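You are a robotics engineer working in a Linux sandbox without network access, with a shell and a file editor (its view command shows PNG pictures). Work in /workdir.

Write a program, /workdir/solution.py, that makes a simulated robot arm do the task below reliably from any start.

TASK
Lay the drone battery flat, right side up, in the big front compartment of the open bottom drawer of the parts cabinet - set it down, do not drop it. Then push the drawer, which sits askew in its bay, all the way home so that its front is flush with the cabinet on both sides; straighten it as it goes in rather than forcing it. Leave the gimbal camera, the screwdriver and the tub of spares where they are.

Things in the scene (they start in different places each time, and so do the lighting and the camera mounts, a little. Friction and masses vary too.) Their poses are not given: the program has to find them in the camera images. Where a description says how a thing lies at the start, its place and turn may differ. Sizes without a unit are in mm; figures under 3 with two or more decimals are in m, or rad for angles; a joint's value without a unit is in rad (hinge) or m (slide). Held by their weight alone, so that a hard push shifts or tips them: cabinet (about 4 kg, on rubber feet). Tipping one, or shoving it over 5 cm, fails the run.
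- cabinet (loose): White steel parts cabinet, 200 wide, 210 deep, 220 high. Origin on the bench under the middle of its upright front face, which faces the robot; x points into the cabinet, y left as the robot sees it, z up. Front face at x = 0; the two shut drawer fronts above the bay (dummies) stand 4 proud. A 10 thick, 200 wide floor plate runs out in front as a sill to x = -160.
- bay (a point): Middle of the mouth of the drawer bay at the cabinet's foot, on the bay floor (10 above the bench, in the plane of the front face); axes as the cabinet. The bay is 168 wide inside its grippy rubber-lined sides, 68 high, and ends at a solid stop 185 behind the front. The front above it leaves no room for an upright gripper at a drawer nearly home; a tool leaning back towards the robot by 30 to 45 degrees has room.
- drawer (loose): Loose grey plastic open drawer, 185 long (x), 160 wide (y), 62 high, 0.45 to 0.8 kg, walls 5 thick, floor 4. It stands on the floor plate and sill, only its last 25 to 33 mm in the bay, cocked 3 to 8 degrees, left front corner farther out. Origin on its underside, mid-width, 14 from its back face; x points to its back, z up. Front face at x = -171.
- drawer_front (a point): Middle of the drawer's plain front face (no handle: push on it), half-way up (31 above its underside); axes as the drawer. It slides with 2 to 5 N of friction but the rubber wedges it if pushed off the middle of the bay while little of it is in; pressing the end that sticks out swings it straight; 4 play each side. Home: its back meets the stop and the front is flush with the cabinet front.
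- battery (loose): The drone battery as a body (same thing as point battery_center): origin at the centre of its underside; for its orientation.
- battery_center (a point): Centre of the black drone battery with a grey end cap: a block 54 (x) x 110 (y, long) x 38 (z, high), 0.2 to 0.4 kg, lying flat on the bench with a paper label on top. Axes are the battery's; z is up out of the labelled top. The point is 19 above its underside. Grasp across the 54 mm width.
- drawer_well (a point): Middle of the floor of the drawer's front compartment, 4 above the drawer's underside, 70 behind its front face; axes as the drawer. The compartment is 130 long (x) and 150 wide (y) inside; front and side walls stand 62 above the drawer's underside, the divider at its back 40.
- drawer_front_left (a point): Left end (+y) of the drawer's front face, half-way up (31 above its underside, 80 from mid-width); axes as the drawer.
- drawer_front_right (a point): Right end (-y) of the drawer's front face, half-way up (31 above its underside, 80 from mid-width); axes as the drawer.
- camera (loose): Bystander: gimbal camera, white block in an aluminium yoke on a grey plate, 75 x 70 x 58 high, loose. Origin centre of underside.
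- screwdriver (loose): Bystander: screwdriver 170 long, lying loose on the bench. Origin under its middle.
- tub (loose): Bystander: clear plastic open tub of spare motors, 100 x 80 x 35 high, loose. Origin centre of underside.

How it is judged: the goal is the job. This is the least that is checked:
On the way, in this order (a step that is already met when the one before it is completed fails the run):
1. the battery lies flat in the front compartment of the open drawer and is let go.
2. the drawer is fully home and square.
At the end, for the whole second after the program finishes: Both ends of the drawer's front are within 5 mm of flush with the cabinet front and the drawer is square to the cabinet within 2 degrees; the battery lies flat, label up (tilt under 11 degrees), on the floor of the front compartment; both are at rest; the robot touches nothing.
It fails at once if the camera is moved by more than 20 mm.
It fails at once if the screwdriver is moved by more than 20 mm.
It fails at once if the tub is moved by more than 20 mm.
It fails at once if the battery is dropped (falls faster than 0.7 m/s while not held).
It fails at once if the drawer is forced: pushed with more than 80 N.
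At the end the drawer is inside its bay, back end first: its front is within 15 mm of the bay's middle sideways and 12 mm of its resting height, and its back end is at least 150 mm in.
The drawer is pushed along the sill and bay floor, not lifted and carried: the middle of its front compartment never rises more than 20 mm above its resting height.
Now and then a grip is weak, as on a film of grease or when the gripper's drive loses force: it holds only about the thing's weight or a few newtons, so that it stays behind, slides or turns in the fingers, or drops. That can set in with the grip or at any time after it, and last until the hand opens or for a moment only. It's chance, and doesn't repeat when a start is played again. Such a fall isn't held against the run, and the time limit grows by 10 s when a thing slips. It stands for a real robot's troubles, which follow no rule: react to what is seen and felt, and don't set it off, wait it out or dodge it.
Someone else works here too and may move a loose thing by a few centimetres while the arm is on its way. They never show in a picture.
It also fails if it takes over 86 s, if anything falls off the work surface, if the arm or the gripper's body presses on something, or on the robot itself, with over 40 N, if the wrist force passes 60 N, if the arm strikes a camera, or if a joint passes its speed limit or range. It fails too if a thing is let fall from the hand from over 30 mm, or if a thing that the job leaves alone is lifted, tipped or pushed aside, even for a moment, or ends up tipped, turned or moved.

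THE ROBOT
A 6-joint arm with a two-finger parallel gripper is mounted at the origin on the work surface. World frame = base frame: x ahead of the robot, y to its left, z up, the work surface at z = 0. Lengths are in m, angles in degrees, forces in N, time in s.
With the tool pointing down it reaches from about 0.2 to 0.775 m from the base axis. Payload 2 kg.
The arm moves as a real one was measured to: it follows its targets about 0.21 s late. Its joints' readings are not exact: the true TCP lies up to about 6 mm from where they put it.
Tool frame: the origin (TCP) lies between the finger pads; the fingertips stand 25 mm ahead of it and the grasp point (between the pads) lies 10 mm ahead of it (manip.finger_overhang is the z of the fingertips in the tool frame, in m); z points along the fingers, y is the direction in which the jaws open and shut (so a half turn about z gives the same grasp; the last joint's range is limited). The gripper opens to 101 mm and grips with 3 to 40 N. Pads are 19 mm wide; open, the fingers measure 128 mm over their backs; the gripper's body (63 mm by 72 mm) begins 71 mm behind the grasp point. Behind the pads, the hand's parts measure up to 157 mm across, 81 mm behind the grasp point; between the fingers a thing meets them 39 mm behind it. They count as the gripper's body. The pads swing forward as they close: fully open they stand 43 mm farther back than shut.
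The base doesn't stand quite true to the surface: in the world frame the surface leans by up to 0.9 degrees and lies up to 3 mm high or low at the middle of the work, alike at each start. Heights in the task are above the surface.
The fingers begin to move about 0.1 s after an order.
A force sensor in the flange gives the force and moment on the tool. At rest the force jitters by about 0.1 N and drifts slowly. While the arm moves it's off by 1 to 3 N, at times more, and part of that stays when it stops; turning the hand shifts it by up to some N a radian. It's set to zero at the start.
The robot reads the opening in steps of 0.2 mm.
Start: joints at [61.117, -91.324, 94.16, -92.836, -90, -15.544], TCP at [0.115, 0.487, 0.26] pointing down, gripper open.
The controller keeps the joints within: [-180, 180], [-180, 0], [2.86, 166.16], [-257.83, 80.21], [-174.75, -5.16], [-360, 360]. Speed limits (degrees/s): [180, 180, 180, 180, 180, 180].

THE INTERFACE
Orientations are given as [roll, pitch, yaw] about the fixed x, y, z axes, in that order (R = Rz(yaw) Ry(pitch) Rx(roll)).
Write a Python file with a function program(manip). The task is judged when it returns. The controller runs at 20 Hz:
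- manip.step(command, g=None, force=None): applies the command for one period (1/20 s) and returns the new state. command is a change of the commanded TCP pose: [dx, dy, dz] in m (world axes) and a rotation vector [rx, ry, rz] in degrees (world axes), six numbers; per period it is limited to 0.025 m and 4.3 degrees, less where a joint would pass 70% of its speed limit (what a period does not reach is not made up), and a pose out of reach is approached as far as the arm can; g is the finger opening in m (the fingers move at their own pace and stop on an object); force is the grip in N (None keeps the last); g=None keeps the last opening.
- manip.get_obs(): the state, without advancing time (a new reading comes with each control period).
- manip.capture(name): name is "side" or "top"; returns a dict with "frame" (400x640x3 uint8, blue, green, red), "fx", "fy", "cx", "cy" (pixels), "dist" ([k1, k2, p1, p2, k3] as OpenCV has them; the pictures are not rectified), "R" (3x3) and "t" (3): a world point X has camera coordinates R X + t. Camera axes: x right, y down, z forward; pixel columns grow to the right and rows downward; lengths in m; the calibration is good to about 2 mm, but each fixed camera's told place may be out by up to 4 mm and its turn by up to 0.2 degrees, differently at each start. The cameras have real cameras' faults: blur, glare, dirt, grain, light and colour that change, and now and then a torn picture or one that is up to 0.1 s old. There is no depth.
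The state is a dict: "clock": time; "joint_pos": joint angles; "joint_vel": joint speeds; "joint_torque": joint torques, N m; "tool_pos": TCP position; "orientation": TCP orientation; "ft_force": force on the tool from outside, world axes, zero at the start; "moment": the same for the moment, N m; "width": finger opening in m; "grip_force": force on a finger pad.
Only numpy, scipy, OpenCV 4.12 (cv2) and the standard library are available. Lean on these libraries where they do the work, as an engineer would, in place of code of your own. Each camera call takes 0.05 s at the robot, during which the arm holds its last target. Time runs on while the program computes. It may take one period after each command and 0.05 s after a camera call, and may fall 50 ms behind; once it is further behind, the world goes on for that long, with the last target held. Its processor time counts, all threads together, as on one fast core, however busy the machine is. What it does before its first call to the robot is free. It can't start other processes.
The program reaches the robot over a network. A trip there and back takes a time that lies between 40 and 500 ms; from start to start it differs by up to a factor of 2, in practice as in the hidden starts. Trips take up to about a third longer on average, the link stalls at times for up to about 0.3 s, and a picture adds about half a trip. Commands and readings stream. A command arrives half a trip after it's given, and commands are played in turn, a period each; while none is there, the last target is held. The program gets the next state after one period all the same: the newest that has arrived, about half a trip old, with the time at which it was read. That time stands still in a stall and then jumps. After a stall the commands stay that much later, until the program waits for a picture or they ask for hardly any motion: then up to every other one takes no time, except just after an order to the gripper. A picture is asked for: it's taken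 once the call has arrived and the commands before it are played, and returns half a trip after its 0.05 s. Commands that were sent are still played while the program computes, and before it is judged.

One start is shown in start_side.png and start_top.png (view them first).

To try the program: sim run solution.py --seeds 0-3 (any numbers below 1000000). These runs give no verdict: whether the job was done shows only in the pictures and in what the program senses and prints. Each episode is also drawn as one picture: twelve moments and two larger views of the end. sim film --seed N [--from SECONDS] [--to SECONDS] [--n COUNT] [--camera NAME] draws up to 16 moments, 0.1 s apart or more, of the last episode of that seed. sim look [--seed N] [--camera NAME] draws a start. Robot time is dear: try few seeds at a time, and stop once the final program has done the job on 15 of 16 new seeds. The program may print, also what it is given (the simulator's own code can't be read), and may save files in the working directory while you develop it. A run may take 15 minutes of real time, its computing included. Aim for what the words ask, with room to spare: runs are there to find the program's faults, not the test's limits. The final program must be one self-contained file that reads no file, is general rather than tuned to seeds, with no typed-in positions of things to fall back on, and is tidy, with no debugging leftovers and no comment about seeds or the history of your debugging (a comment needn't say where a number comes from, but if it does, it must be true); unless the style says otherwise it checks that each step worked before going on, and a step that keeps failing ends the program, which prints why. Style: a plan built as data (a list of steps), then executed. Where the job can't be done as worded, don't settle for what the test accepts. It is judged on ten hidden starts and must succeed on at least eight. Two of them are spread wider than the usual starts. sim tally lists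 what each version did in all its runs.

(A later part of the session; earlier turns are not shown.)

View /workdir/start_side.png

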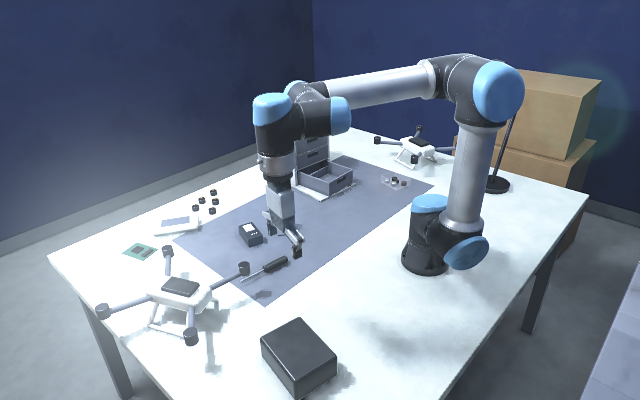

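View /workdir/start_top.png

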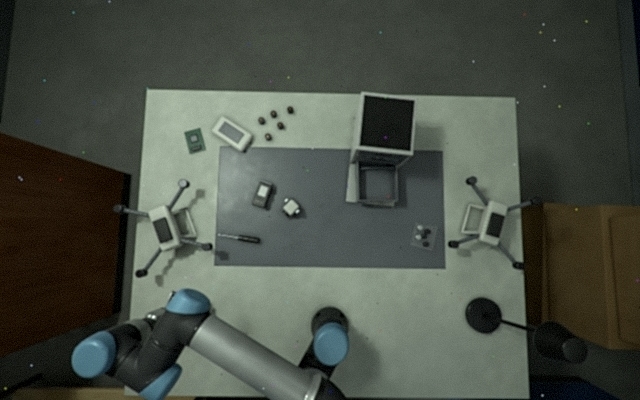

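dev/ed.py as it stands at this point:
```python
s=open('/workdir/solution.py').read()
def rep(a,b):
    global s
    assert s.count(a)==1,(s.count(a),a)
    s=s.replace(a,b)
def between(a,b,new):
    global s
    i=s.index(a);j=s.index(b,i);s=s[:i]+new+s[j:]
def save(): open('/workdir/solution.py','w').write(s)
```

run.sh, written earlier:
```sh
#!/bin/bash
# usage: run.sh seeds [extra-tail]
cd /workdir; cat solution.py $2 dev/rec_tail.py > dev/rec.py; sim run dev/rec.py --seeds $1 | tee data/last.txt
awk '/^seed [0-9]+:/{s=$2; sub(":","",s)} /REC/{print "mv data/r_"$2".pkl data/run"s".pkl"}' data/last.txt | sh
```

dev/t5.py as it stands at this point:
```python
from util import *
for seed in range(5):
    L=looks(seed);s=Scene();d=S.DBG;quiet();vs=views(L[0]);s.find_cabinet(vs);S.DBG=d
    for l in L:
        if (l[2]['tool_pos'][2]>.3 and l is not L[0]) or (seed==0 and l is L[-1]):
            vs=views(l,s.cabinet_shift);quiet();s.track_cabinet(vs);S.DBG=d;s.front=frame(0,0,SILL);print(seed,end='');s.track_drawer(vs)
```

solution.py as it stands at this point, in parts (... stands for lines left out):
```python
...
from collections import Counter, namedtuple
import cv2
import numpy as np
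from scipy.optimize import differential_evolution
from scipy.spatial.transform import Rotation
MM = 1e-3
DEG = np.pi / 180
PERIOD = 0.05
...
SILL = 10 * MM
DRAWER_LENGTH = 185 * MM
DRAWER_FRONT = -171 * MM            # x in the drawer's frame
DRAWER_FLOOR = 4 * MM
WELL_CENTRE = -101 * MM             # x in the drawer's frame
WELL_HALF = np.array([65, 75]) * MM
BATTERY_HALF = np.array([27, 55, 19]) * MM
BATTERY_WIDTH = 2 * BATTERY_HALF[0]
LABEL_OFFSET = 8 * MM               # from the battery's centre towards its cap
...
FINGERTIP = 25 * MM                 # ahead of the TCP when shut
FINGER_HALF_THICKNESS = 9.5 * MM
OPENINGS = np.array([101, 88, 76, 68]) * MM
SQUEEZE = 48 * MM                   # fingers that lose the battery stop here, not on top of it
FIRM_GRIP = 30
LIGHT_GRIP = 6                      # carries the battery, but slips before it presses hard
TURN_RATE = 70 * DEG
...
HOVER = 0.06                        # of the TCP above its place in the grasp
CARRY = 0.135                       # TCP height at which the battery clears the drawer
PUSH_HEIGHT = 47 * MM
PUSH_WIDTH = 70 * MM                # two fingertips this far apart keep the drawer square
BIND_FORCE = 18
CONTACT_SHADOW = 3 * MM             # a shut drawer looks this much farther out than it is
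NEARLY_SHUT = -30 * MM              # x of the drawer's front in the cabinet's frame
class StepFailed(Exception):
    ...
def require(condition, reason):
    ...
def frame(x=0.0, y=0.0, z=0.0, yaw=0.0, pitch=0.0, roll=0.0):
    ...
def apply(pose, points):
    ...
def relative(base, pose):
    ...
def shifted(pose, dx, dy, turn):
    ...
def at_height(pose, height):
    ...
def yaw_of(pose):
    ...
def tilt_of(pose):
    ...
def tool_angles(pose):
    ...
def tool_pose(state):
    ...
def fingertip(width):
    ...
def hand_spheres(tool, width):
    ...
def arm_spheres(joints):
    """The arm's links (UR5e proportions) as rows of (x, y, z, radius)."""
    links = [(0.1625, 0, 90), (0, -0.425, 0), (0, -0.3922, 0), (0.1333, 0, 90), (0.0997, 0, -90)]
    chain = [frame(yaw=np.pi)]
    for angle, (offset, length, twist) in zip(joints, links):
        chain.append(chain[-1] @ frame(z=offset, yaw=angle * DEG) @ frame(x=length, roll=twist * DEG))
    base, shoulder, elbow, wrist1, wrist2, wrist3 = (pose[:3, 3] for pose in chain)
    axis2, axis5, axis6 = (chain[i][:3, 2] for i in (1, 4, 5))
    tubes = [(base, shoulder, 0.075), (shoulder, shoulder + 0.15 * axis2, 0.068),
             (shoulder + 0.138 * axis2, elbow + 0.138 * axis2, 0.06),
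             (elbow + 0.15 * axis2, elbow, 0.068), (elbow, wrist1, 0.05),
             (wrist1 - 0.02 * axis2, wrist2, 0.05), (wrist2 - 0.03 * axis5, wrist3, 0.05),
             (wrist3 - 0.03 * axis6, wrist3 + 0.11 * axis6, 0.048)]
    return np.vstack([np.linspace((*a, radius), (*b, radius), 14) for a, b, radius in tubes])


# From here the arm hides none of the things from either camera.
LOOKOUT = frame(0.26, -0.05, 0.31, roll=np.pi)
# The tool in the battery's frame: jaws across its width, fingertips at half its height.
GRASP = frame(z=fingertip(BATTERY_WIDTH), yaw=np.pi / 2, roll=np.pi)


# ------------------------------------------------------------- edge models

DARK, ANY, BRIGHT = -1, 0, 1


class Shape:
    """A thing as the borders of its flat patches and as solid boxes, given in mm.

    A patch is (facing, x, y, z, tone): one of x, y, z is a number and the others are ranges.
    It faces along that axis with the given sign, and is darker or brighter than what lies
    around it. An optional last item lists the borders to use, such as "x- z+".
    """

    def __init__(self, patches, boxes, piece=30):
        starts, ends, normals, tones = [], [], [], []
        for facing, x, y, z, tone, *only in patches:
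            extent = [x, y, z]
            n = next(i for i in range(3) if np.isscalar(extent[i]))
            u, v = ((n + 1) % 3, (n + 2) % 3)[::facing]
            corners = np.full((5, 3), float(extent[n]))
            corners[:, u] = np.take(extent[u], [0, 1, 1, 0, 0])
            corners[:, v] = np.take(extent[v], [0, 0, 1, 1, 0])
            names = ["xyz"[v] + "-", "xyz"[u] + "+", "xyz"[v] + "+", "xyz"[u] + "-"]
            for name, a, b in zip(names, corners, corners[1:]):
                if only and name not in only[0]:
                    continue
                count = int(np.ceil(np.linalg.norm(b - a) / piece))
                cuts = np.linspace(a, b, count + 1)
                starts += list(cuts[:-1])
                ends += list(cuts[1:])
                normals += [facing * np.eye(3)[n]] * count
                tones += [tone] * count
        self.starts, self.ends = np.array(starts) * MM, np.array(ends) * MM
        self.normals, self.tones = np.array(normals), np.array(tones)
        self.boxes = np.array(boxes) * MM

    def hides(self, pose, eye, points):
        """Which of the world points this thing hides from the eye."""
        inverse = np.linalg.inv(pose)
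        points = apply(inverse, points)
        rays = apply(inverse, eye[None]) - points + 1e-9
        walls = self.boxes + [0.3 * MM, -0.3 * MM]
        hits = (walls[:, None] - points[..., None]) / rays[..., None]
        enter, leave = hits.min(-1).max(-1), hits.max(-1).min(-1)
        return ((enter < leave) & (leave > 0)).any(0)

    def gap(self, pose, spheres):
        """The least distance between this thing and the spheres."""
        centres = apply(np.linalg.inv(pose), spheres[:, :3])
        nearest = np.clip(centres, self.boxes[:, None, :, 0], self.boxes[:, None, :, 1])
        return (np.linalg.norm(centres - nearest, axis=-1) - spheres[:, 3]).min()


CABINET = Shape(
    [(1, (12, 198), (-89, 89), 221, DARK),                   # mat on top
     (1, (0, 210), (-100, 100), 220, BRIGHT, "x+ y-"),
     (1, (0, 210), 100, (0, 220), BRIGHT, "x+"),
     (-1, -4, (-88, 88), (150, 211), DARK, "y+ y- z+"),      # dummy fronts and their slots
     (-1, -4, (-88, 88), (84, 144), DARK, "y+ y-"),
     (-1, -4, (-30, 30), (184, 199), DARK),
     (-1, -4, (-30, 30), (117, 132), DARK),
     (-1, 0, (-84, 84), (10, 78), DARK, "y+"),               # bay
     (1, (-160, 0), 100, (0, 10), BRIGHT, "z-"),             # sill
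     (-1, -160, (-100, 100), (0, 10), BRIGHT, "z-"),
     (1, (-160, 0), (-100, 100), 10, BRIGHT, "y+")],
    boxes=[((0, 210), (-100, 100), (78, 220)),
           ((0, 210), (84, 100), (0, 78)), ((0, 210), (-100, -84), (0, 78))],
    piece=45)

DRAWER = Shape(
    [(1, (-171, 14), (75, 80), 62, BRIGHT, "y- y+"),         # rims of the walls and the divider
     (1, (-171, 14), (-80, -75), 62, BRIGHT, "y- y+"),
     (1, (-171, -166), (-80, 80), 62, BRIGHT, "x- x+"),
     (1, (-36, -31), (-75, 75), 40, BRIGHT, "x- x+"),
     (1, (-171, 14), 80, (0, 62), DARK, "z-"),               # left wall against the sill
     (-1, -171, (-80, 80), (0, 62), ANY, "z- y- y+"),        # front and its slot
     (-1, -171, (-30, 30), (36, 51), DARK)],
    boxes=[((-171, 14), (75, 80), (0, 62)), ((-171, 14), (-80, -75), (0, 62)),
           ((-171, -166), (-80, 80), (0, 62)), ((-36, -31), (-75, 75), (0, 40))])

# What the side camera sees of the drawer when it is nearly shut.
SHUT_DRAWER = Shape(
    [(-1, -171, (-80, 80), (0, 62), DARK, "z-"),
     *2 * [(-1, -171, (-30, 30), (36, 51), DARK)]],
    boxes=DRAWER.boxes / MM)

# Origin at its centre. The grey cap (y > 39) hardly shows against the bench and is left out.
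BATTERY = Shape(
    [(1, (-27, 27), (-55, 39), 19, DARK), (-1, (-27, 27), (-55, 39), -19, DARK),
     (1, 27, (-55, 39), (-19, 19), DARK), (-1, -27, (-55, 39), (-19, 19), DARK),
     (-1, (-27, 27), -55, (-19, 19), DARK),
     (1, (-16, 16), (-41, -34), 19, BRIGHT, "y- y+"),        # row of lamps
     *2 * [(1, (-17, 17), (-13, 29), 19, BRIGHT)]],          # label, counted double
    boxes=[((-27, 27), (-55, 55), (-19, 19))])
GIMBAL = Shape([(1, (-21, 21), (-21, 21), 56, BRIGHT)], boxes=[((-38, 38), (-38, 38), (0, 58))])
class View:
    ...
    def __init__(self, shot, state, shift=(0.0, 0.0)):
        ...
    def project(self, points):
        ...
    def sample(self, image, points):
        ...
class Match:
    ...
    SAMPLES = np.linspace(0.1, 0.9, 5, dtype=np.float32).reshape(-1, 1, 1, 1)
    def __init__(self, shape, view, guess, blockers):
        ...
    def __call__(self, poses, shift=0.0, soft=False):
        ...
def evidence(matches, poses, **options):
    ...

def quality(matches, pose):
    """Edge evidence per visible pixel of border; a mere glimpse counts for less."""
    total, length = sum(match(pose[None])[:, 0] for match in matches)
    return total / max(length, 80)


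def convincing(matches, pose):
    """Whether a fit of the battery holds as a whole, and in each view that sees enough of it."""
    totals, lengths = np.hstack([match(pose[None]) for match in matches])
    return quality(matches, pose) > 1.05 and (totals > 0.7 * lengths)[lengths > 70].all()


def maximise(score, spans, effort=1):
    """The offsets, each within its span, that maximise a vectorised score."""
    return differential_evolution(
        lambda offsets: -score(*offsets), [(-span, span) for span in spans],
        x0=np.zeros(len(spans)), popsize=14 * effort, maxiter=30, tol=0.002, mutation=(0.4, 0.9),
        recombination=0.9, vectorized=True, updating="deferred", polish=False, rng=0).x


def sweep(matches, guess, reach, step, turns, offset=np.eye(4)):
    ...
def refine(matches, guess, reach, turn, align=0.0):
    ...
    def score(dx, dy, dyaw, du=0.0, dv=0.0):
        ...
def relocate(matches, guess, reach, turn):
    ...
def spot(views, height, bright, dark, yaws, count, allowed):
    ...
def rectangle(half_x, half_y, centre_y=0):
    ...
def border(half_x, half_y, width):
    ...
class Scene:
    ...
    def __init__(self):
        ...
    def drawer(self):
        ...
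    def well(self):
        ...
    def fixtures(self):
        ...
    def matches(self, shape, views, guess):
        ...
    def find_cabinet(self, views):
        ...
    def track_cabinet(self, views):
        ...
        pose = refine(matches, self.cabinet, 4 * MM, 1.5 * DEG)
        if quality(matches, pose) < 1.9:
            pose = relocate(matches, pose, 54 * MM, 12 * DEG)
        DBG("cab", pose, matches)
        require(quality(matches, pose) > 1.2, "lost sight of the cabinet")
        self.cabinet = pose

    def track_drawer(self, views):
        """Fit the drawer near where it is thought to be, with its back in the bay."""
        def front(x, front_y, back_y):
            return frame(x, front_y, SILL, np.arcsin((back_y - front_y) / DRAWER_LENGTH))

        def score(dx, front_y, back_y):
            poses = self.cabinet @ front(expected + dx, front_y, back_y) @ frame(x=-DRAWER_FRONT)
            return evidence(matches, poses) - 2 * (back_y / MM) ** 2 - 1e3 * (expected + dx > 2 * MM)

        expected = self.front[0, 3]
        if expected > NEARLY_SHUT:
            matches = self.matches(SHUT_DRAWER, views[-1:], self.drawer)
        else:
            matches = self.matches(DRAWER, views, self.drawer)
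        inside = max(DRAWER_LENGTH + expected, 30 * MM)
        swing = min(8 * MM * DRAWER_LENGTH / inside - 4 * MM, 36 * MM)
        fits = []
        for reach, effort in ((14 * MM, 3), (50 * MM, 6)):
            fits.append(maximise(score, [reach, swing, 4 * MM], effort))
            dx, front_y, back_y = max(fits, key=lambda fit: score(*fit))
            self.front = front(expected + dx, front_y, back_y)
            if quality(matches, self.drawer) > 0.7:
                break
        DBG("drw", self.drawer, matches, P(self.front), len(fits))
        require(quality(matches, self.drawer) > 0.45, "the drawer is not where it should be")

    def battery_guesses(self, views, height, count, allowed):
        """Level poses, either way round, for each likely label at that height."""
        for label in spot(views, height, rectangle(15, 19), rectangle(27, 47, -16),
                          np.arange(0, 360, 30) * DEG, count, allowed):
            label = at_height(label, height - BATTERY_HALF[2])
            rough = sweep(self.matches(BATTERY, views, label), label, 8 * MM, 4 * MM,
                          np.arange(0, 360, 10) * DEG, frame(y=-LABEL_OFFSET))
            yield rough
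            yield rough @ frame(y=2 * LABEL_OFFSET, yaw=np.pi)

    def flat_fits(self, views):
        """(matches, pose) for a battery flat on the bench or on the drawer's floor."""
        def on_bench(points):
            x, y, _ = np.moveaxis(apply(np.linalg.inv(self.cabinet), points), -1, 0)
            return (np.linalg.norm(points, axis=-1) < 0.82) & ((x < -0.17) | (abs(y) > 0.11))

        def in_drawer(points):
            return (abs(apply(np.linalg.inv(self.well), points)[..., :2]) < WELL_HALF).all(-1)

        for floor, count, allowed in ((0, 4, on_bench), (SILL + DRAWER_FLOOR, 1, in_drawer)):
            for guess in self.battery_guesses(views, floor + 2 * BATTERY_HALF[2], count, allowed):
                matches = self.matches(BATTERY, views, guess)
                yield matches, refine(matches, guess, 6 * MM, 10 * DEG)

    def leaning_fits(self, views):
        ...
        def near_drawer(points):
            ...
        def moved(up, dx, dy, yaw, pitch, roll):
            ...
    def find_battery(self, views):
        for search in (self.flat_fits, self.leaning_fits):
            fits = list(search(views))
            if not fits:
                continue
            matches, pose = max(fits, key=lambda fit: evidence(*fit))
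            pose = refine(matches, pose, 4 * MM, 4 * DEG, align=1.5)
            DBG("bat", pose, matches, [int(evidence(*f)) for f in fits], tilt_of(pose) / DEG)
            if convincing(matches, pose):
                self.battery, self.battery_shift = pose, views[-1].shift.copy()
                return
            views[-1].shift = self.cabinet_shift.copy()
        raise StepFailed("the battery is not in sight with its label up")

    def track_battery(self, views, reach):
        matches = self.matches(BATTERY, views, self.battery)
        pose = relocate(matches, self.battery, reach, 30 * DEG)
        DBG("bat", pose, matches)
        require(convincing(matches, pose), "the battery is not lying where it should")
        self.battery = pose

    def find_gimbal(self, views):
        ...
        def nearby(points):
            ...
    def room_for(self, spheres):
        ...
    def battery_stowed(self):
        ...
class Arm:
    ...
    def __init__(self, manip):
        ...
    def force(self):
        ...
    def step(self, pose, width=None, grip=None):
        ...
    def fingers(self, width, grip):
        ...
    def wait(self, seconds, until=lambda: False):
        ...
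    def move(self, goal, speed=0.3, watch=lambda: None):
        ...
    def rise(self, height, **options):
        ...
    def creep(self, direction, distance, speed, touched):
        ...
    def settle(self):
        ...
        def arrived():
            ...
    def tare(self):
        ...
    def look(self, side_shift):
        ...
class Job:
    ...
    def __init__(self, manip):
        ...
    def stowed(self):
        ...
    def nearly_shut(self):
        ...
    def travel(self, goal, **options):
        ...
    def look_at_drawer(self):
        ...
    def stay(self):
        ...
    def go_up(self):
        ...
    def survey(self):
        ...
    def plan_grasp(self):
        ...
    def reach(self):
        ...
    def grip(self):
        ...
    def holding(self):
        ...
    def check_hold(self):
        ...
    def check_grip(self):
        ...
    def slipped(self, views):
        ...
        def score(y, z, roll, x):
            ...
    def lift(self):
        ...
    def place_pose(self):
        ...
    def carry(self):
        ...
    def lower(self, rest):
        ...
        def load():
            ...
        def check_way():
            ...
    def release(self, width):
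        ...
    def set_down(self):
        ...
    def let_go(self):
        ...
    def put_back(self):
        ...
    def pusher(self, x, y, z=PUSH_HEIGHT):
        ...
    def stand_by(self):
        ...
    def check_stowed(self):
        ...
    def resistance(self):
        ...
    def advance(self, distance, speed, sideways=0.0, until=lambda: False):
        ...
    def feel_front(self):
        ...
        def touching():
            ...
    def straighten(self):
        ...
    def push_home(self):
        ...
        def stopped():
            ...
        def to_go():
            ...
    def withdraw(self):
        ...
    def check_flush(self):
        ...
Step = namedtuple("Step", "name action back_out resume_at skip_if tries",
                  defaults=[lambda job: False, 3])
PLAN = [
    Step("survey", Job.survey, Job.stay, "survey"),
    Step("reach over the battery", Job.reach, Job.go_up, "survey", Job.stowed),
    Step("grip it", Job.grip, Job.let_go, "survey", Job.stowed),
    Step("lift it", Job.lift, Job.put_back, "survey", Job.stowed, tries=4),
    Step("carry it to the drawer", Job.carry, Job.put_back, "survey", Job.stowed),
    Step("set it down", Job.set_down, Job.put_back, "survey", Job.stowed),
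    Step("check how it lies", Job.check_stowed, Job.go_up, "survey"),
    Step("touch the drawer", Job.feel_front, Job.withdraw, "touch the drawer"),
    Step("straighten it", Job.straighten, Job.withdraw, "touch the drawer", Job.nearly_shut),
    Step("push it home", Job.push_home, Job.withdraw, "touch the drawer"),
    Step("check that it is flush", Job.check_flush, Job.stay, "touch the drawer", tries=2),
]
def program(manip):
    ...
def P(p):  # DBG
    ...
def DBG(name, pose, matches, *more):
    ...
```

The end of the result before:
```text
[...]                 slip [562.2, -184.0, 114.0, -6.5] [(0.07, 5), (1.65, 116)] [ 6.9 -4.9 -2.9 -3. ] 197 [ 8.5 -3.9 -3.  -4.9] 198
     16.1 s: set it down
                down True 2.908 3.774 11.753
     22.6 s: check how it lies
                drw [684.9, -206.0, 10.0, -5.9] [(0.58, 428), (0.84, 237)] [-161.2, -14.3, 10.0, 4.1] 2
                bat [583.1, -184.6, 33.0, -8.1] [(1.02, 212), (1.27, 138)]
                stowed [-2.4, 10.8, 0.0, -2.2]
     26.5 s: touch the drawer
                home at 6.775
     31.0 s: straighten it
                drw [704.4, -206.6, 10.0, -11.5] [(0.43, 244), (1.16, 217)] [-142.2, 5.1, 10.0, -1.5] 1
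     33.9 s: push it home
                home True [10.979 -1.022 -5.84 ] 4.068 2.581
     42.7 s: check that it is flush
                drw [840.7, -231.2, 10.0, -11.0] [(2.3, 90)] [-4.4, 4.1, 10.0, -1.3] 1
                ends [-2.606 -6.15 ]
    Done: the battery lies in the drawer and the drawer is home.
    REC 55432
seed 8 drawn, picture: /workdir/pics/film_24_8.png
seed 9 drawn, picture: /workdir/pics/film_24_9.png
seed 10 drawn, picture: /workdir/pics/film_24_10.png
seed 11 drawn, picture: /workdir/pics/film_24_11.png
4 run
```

```bash
cd /workdir/dev; python3 - <<'E'
from ed import *
between("    def track_drawer(","    def battery_guesses(",'''    def track_drawer(self, views):
        """Fit the drawer near where it is thought to be, with its back in the bay."""
        def front(dx, front_y, back_y):
            return frame(expected + dx, front_y, SILL, np.arcsin((back_y - front_y) / DRAWER_LENGTH))

        def score(dx, front_y, back_y):
            poses = self.cabinet @ front(dx, front_y, back_y) @ frame(x=-DRAWER_FRONT)
            return evidence(matches, poses) - centring * (back_y / MM) ** 2

        expected = self.front[0, 3]
        shape, centring = (SHUT_DRAWER, 0) if expected > NEARLY_SHUT else (DRAWER, 2)
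        matches = self.matches(shape, views, self.drawer)
        inside = max(DRAWER_LENGTH + expected, 30 * MM)
        swing = min(8 * MM * DRAWER_LENGTH / inside - 4 * MM, 36 * MM)
        near = maximise(score, [14 * MM, swing, 4 * MM], effort=3)
        far = maximise(score, [50 * MM, swing, 4 * MM], effort=5)
        self.front = front(*(far if score(*far) > 1.25 * score(*near) else near))
        DBG("drw", self.drawer, matches, P(self.front), int(score(*near)), int(score(*far)))
        require(quality(matches, self.drawer) > 0.45 and self.front[0, 3] < 5 * MM,
                "the drawer is not where it should be")

    def in_well(self, points):
        return (abs(apply(np.linalg.inv(self.well), points)[..., :2]) < WELL_HALF).all(-1)

    def convincing(self, matches, pose):
        """Whether a fit of the battery holds as a whole, and in each view that sees enough of it."""
        least = 0.8 if self.in_well(pose[None, :3, 3])[0] else 1.05     # the drawer is dark inside
        totals, lengths = np.hstack([match(pose[None]) for match in matches])
        return quality(matches, pose) > least and (totals > 0.65 * lengths)[lengths > 70].all()

''')
between("def convincing(matches, pose):","def maximise(","")
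rep("if convincing(","if self.convincing(");rep("require(convincing(","require(self.convincing(")
between("        def in_drawer(points):","        for floor, count","")
rep("1, in_drawer))","1, self.in_well))")
rep("# What the side camera sees of the drawer when it is nearly shut.","# What shows of the drawer when it is nearly shut.")
rep("""    [(-1, -171, (-80, 80), (0, 62), DARK, "z-"),
     *2 * [(-1, -171, (-30, 30), (36, 51), DARK)]],""","""    [(-1, -171, (-80, 80), (0, 62), DARK, "z-"), (-1, -171, (-30, 30), (36, 51), DARK)],""")
save()
E
cd ..; sed -i 's/for seed in range(5)/for seed in range(12)/; s/if (l\[2\]\[.tool_pos.\]\[2\]>.3 and l is not L\[0\])/if (l[2]["tool_pos"][2]>.3 and l[2]["clock"]>30)/' dev/t5.py; OMP_NUM_THREADS=1 python3 dev/t5.py
cat > dev/inj_rim.py <<'E'

# fault: first placement is 45 mm too far left, so the battery meets the rim
_pp = Job.place_pose
def _place(self):
    bad = getattr(self, "bad", True)
    return (frame(*(0.045 * self.scene.cabinet[:3, 1])) if bad else np.eye(4)) @ _pp(self)
Job.place_pose = _place
_pb = Job.put_back
def _put(self):
    self.bad = False
    _pb(self)
PLAN[5] = PLAN[5]._replace(back_out=_put)
E
cat > dev/inj_lean.py <<'E'

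# fault: battery is left leaning on the drawer's left wall
_sd = Job.set_down
def _lean(self):
    if getattr(self, "done", False):
        return _sd(self)
    self.done = True
    arm = self.arm
    T = self.scene.well @ frame(y=0.034, z=0.030, roll=38 * DEG) @ self.grasp
    arm.move(at_height(T, CARRY + 0.01)); arm.fingers(SQUEEZE, LIGHT_GRIP)
    arm.move(frame(z=0.006) @ T, 0.05); h = arm.tare()[2]
    arm.creep([0, 0, -1], 0.012, 0.004, lambda: arm.force[2] > h + 4)
    self.release(0.068)
    self.scene.battery = self.scene.well
PLAN[5] = PLAN[5]._replace(action=_lean)
E
cat > dev/inj_low.py <<'E'

# fault: battery leaves the pads 22 mm above the floor and the arm goes on down before it reacts
_sd = Job.set_down
def _low(self):
    if getattr(self, "done", False):
        return _sd(self)
    self.done = True
    arm = self.arm
    rest = self.place_pose()
    arm.move(at_height(rest, CARRY)); arm.move(frame(z=0.023) @ rest, 0.06); arm.settle()
    arm.fingers(0.060, LIGHT_GRIP); arm.wait(0.6); arm.fingers(SQUEEZE, LIGHT_GRIP); arm.wait(0.7)
    print("width", arm.state["width"])
    arm.move(frame(z=0.008) @ rest, 0.06); arm.wait(0.4)
    print("width", arm.state["width"], arm.force)
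    raise StepFailed("injected")
PLAN[5] = PLAN[5]._replace(action=_low)
E
(dev/run.sh 1 dev/inj_rim.py; dev/run.sh 5 dev/inj_lean.py; dev/run.sh 10 dev/inj_low.py) | grep -v "cab \["
```

```text
0            drw [827.2, -97.7, 10.0, -11.3] [(1.33, 70), (2.07, 64)] [-2.4, -1.0, 10.0, -0.9] 272 272
1            drw [843.0, -113.1, 10.0, 4.5] [(1.35, 69), (1.6, 53)] [-2.4, 0.8, 10.0, -1.2] 235 235
1            drw [842.8, -110.6, 10.0, 5.2] [(1.36, 69), (1.59, 53)] [-2.4, 1.1, 10.0, -0.5] 235 235
1            drw [842.7, -112.7, 10.0, 4.7] [(1.34, 69), (1.6, 53)] [-2.7, 0.6, 10.0, -1.1] 235 235
2            drw [819.6, -161.7, 10.0, -10.2] [(1.52, 69), (1.91, 61)] [-3.4, -0.1, 10.0, -1.0] 273 273
3            drw [863.0, -114.0, 10.0, -0.9] [(0.75, 69), (1.57, 57)] [-4.7, -0.4, 10.0, -0.3] 185 185
4            drw [733.4, -277.8, 10.0, -9.4] [(1.26, 70), (1.8, 59)] [-2.2, -2.5, 10.0, -0.4] 244 244
5            drw [819.6, -186.3, 10.0, -6.4] [(1.37, 69), (1.77, 58)] [-2.2, -2.6, 10.0, -0.4] 250 250
6            drw [790.6, -211.9, 10.0, -4.1] [(1.01, 70), (1.76, 57)] [-3.0, -3.1, 10.0, -0.3] 221 221
6            drw [790.5, -211.6, 10.0, -4.2] [(0.95, 70), (1.76, 57)] [-3.1, -3.0, 10.0, -0.2] 217 217
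6            drw [790.1, -210.1, 10.0, -3.6] [(0.95, 70), (1.75, 56)] [-3.9, -3.3, 10.0, 0.4] 216 216
7            drw [794.3, -226.9, 10.0, -7.4] [(0.72, 71), (1.47, 59)] [-4.8, -1.8, 10.0, -0.7] 175 175
7            drw [792.6, -226.7, 10.0, -8.1] [(0.67, 71), (1.46, 59)] [-6.4, 0.2, 10.0, -1.3] 170 170
7            drw [793.0, -225.7, 10.0, -7.6] [(0.7, 71), (1.46, 59)] [-6.2, -0.2, 10.0, -0.8] 172 172
8            drw [868.6, 19.8, 10.0, 1.9] [(1.5, 69), (1.73, 61)] [-3.2, 1.2, 10.0, -1.6] 258 258
9            drw [779.1, -180.4, 10.0, 2.3] [(1.24, 69), (1.61, 53)] [-2.2, -3.7, 10.0, 0.0] 228 228
10            drw [753.2, -254.6, 10.0, -9.2] [(1.21, 69), (1.76, 58)] [-2.9, -0.5, 10.0, -0.8] 238 238
11            drw [841.4, -232.5, 10.0, -10.7] [(1.13, 69), (1.78, 60)] [-3.2, 1.8, 10.0, -0.9] 232 232
seed 1: ran (43.87 s, 9.68 s of it while the program computed)
  peaks (forces smoothed over 0.04 s; joint_speed as a share of its limit): {'wrist_N': 21.97, 'joint_speed': 0.62}
  printed:
      0.0 s: survey
                drw [685.7, -125.0, 10.0, 10.9] [(0.7, 409), (1.11, 318)] [-158.8, -14.6, 10.0, 5.1] 631 631
                bat [477.1, 118.6, 19.0, 35.3] [(1.84, 210), (1.98, 178)] [736, 637, 263, 245, 198, 114, 92, 53, 62, 78] 0.0
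      2.8 s: reach over the battery
                rooms [51. 35. 27. 22.]
                bat [477.6, 118.1, 19.0, 35.7] [(0.17, 11), (1.96, 178)]
      6.2 s: grip it
                grip 0.053 31.245
      8.9 s: lift it
                slip [480.5, 114.9, 116.9, 35.7] [(0.39, 21), (2.37, 128)] [-4.3 -2.1 -3.   0.5] 337 [-2.6 -1.3 -3.1 -0.2] 337
     11.2 s: carry it to the drawer
                drw [686.2, -125.2, 10.0, 11.0] [(0.37, 37), (1.08, 302)] [-158.3, -16.4, 10.0, 5.6] 353 353
                slip [561.4, -104.7, 116.4, 10.9] [(0.0, 0), (2.3, 109)] [-3.3 -2.5 -3.9 -2.4] 252 [-9.2 -5.5 -4.4  1.5] 252
     14.0 s: set it down
             failed: the battery caught on something on the way down
                down False 5.67 -9.043 6.799
             while backing out: the battery did not come to stand
     28.2 s: survey
                drw [672.5, -126.2, 10.0, 1.1] [(0.5, 422), (1.08, 325)] [-172.3, 13.5, 10.0, -4.4] 562 608
                bat [580.1, 339.0, 19.0, -129.9] [(0.66, 211), (0.64, 242)] [268, 248, 163, 92, 88, 53, 213, 148, 98, 80] 0.0
                bat [617.7, -36.0, 56.4, -67.2] [(0.73, 173), (0.82, 127)] [219, 189, 104, 114] 23.481
             failed: the battery is not in sight with its label up
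     33.6 s: survey
                drw [670.4, -126.0, 10.0, 1.3] [(0.62, 441), (0.99, 345)] [-174.6, 12.5, 10.0, -4.1] 615 615
                bat [580.8, 339.0, 19.0, -128.6] [(0.67, 211), (0.64, 241)] [165, 99, 275, 250, 91, 56, 224, 175, 89, 91] 0.0
                bat [618.0, -38.1, 56.6, -73.1] [(0.74, 204), (0.71, 184)] [275, 186, 125, 124] 14.88
             failed: the battery is not in sight with its label up
     38.0 s: survey
                drw [670.6, -126.2, 10.0, 1.3] [(0.63, 441), (1.0, 345)] [-174.4, 12.4, 10.0, -4.0] 625 625
                bat [580.3, 339.1, 19.0, -128.9] [(0.67, 211), (0.64, 241)] [188, 100, 276, 246, 92, 56, 213, 193, 89, 79] 0.0
                bat [620.5, -48.3, 50.9, -88.1] [(0.81, 231), (0.63, 199)] [302, 183, 114, 114] 38.012
             failed: the battery is not in sight with its label up
    Giving up: 'survey' failed 3 times, last because the battery is not in sight with its label up.
    REC 51989
seed 1 drawn, picture: /workdir/pics/film_25_1.png
1 run
seed 5: ran (43.28 s, 9.82 s of it while the program computed)
  peaks (forces smoothed over 0.04 s; joint_speed as a share of its limit): {'wrist_N': 9.09, 'joint_speed': 0.52}
  printed:
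      0.0 s: survey
                drw [662.1, -164.3, 10.0, -2.1] [(0.72, 413), (1.16, 331)] [-160.1, -10.2, 10.0, 3.8] 674 674
                bat [659.7, 200.3, 19.0, -30.5] [(1.46, 241), (1.72, 199)] [678, 527, 7, 2, 30, 3, 87, 57, 67, 72] 0.0
      3.0 s: reach over the battery
                rooms [51. 35. 27. 22.]
                bat [659.8, 200.7, 19.0, -30.5] [(0.0, 0), (1.75, 199)]
      7.4 s: grip it
                grip 0.053 32.123
     10.3 s: lift it
                slip [656.5, 200.5, 119.4, -30.5] [(0.0, 0), (2.0, 148)] [-1.8  0.4 -0.4 -2.8] 297 [-2.1 -2.6 -0.7  2.9] 297
     12.8 s: carry it to the drawer
                drw [660.0, -165.6, 10.0, -2.6] [(0.85, 162), (1.15, 318)] [-162.2, -9.9, 10.0, 3.3] 503 503
                slip [538.7, -151.3, 119.5, -2.1] [(0.17, 6), (1.95, 108)] [ 7.   0.5 -1.6 -3.8] 224 [ 8.8  1.4 -0.5 -4.8] 227
     16.9 s: set it down
     23.2 s: check how it lies
                drw [660.7, -164.5, 10.0, -2.7] [(0.74, 432), (0.96, 255)] [-161.5, -8.6, 10.0, 3.2] 559 559
                bat [565.7, -148.2, 33.0, -8.0] [(1.45, 213), (-0.21, 140)]
             failed: the battery is not lying where it should
     28.0 s: survey
                drw [662.1, -163.3, 10.0, -1.8] [(0.75, 426), (1.03, 331)] [-159.9, -10.3, 10.0, 4.1] 644 645
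                bat [421.2, 90.8, 19.0, -113.9] [(0.57, 240), (0.46, 234)] [7, 4, 69, 43, 234, 194, 127, 98, 113, 126] 0.0
                bat [574.3, -151.8, 8.3, -10.0] [(1.56, 208), (0.75, 39)] [386, 337, 220, 122] 18.251
     30.4 s: reach over the battery
                rooms [-11. -12.  -5.  -1.]
             failed: there is no room for the fingers round the battery
     30.4 s: survey
                drw [662.0, -164.0, 10.0, -2.1] [(0.74, 426), (1.05, 331)] [-159.9, -9.6, 10.0, 3.7] 650 650
                bat [433.8, 89.8, 19.0, -39.1] [(0.44, 240), (0.64, 208)] [18, 0, 79, 53, 230, 200, 125, 103, 115, 137] 0.0
                bat [574.0, -152.4, 8.9, -9.8] [(1.54, 209), (0.78, 39)] [384, 347, 234, 208] 18.064
     34.9 s: reach over the battery
                rooms [-11. -12.  -5.  -0.]
             failed: there is no room for the fingers round the battery
     34.9 s: survey
                drw [662.0, -163.6, 10.0, -1.9] [(0.74, 426), (1.04, 331)] [-160.2, -9.6, 10.0, 3.9] 644 645
                bat [433.9, 89.5, 19.0, -39.1] [(0.44, 240), (0.63, 208)] [10, 8, 4, 0, 79, 53, 229, 198, 116, 127] 0.0
                bat [573.8, -151.7, 9.6, -10.5] [(1.56, 209), (0.77, 39)] [388, 336, 230, 210] 18.421
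     39.2 s: reach over the battery
                rooms [-11. -12.  -5.  -0.]
             failed: there is no room for the fingers round the battery
    Giving up: 'reach over the battery' failed 3 times, last because there is no room for the fingers round the battery.
    REC 40030
seed 5 drawn, picture: /workdir/pics/film_26_5.png
1 run
seed 10: stopped at 86.00 s: out of time (86.0 s, 4.39 s of it while the program computed)
  peaks (forces smoothed over 0.04 s; joint_speed as a share of its limit): {'wrist_N': 22.74, 'joint_speed': 0.64}
  printed:
      0.0 s: survey
                drw [598.2, -229.0, 10.0, -1.1] [(0.67, 413), (1.04, 333)] [-157.7, -21.9, 10.0, 7.2] 619 619
                bat [496.2, 187.1, 19.0, -146.1] [(1.98, 210), (1.68, 236)] [787, 620, 242, 205, 290, 289, 75, 55, 158, 133] 0.0
      2.9 s: reach over the battery
                rooms [51. 35. 27. 22.]
                bat [496.9, 186.2, 19.0, -146.0] [(0.58, 9), (1.68, 236)]
      6.4 s: grip it
                grip 0.054 6.306
             failed: the grip is weak
     12.2 s: survey
                drw [598.7, -229.4, 10.0, -1.7] [(0.67, 413), (1.04, 333)] [-157.4, -20.1, 10.0, 6.6] 621 621
                bat [495.1, 186.7, 19.0, -146.4] [(1.96, 210), (1.69, 237)] [787, 622, 252, 210, 295, 301, 72, 54, 143, 132] 0.0
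     14.7 s: reach over the battery
                rooms [51. 35. 27. 22.]
                bat [495.7, 185.7, 19.0, -146.5] [(0.47, 7), (1.67, 236)]
     18.1 s: grip it
                grip 0.053 31.857
     20.8 s: lift it
                slip [499.3, 182.1, 116.2, -146.5] [(0.34, 11), (1.8, 187)] [ 4.9 -2.8  2.4 -0.9] 364 [ 4.8 -2.6  2.5 -0.9] 364
     23.1 s: carry it to the drawer
                drw [598.8, -229.7, 10.0, -2.3] [(1.0, 183), (0.92, 258)] [-157.1, -19.4, 10.0, 6.3] 421 421
                slip [476.7, -216.3, 116.1, -1.7] [(1.42, 35), (2.0, 112)] [ 7.  -2.9 -2.8 -2.4] 339 [ 9.5 -2.3 -1.1 -2.5] 344
     26.9 s: set it down
    width 0.053756000000000005
    width 0.054058 [-2.66226036 -0.21366171 13.49392074]
             failed: injected
                down True 5.609 8.065 7.403
     41.2 s: survey
                drw [598.5, -229.3, 10.0, -1.2] [(0.72, 413), (1.04, 333)] [-157.3, -21.4, 10.0, 6.9] 639 640
                bat [496.0, 183.4, 19.0, -147.7] [(1.98, 210), (1.71, 237)] [792, 630, 253, 210, 303, 296, 73, 57, 144, 135] 0.0
     43.7 s: reach over the battery
                rooms [51. 35. 27. 22.]
                bat [496.0, 182.6, 19.0, -149.2] [(0.64, 10), (1.64, 237)]
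     47.1 s: grip it
                grip 0.053 31.086
     49.9 s: lift it
                slip [497.7, 179.6, 116.7, -149.2] [(0.5, 11), (1.87, 188)] [ 3.5 -2.3  1.5  0. ] 392 [ 3.7 -2.4  1.8 -0.2] 392
     52.2 s: carry it to the drawer
                drw [598.9, -229.2, 10.0, -2.1] [(1.02, 184), (0.92, 261)] [-157.0, -19.5, 10.0, 6.4] 425 425
                slip [476.9, -217.2, 116.1, -1.2] [(1.46, 35), (2.04, 115)] [ 6.9 -2.9 -3.1 -2. ] 353 [ 7.7 -2.9 -2.1 -2.3] 355
     56.1 s: set it down
                down True 2.174 3.062 11.347
     62.6 s: check how it lies
                drw [597.9, -229.6, 10.0, -1.4] [(0.91, 413), (0.78, 250)] [-158.1, -21.2, 10.0, 6.8] 569 569
                bat [500.4, -220.3, 33.0, -1.6] [(1.58, 213), (1.54, 138)]
                stowed [3.2, 6.9, -0.0, -0.2]
     66.4 s: touch the drawer
                home at 2.505
     70.1 s: straighten it
                drw [622.7, -231.8, 10.0, -7.1] [(0.63, 274), (1.16, 194)] [-134.5, -3.3, 10.0, 1.2] 395 456
     73.2 s: push it home
                home True [ 8.899 -0.328 -7.404] 2.032 1.233
     82.8 s: check that it is flush
    REC 15267
seed 10 drawn, picture: /workdir/pics/film_27_10.png
1 run
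```

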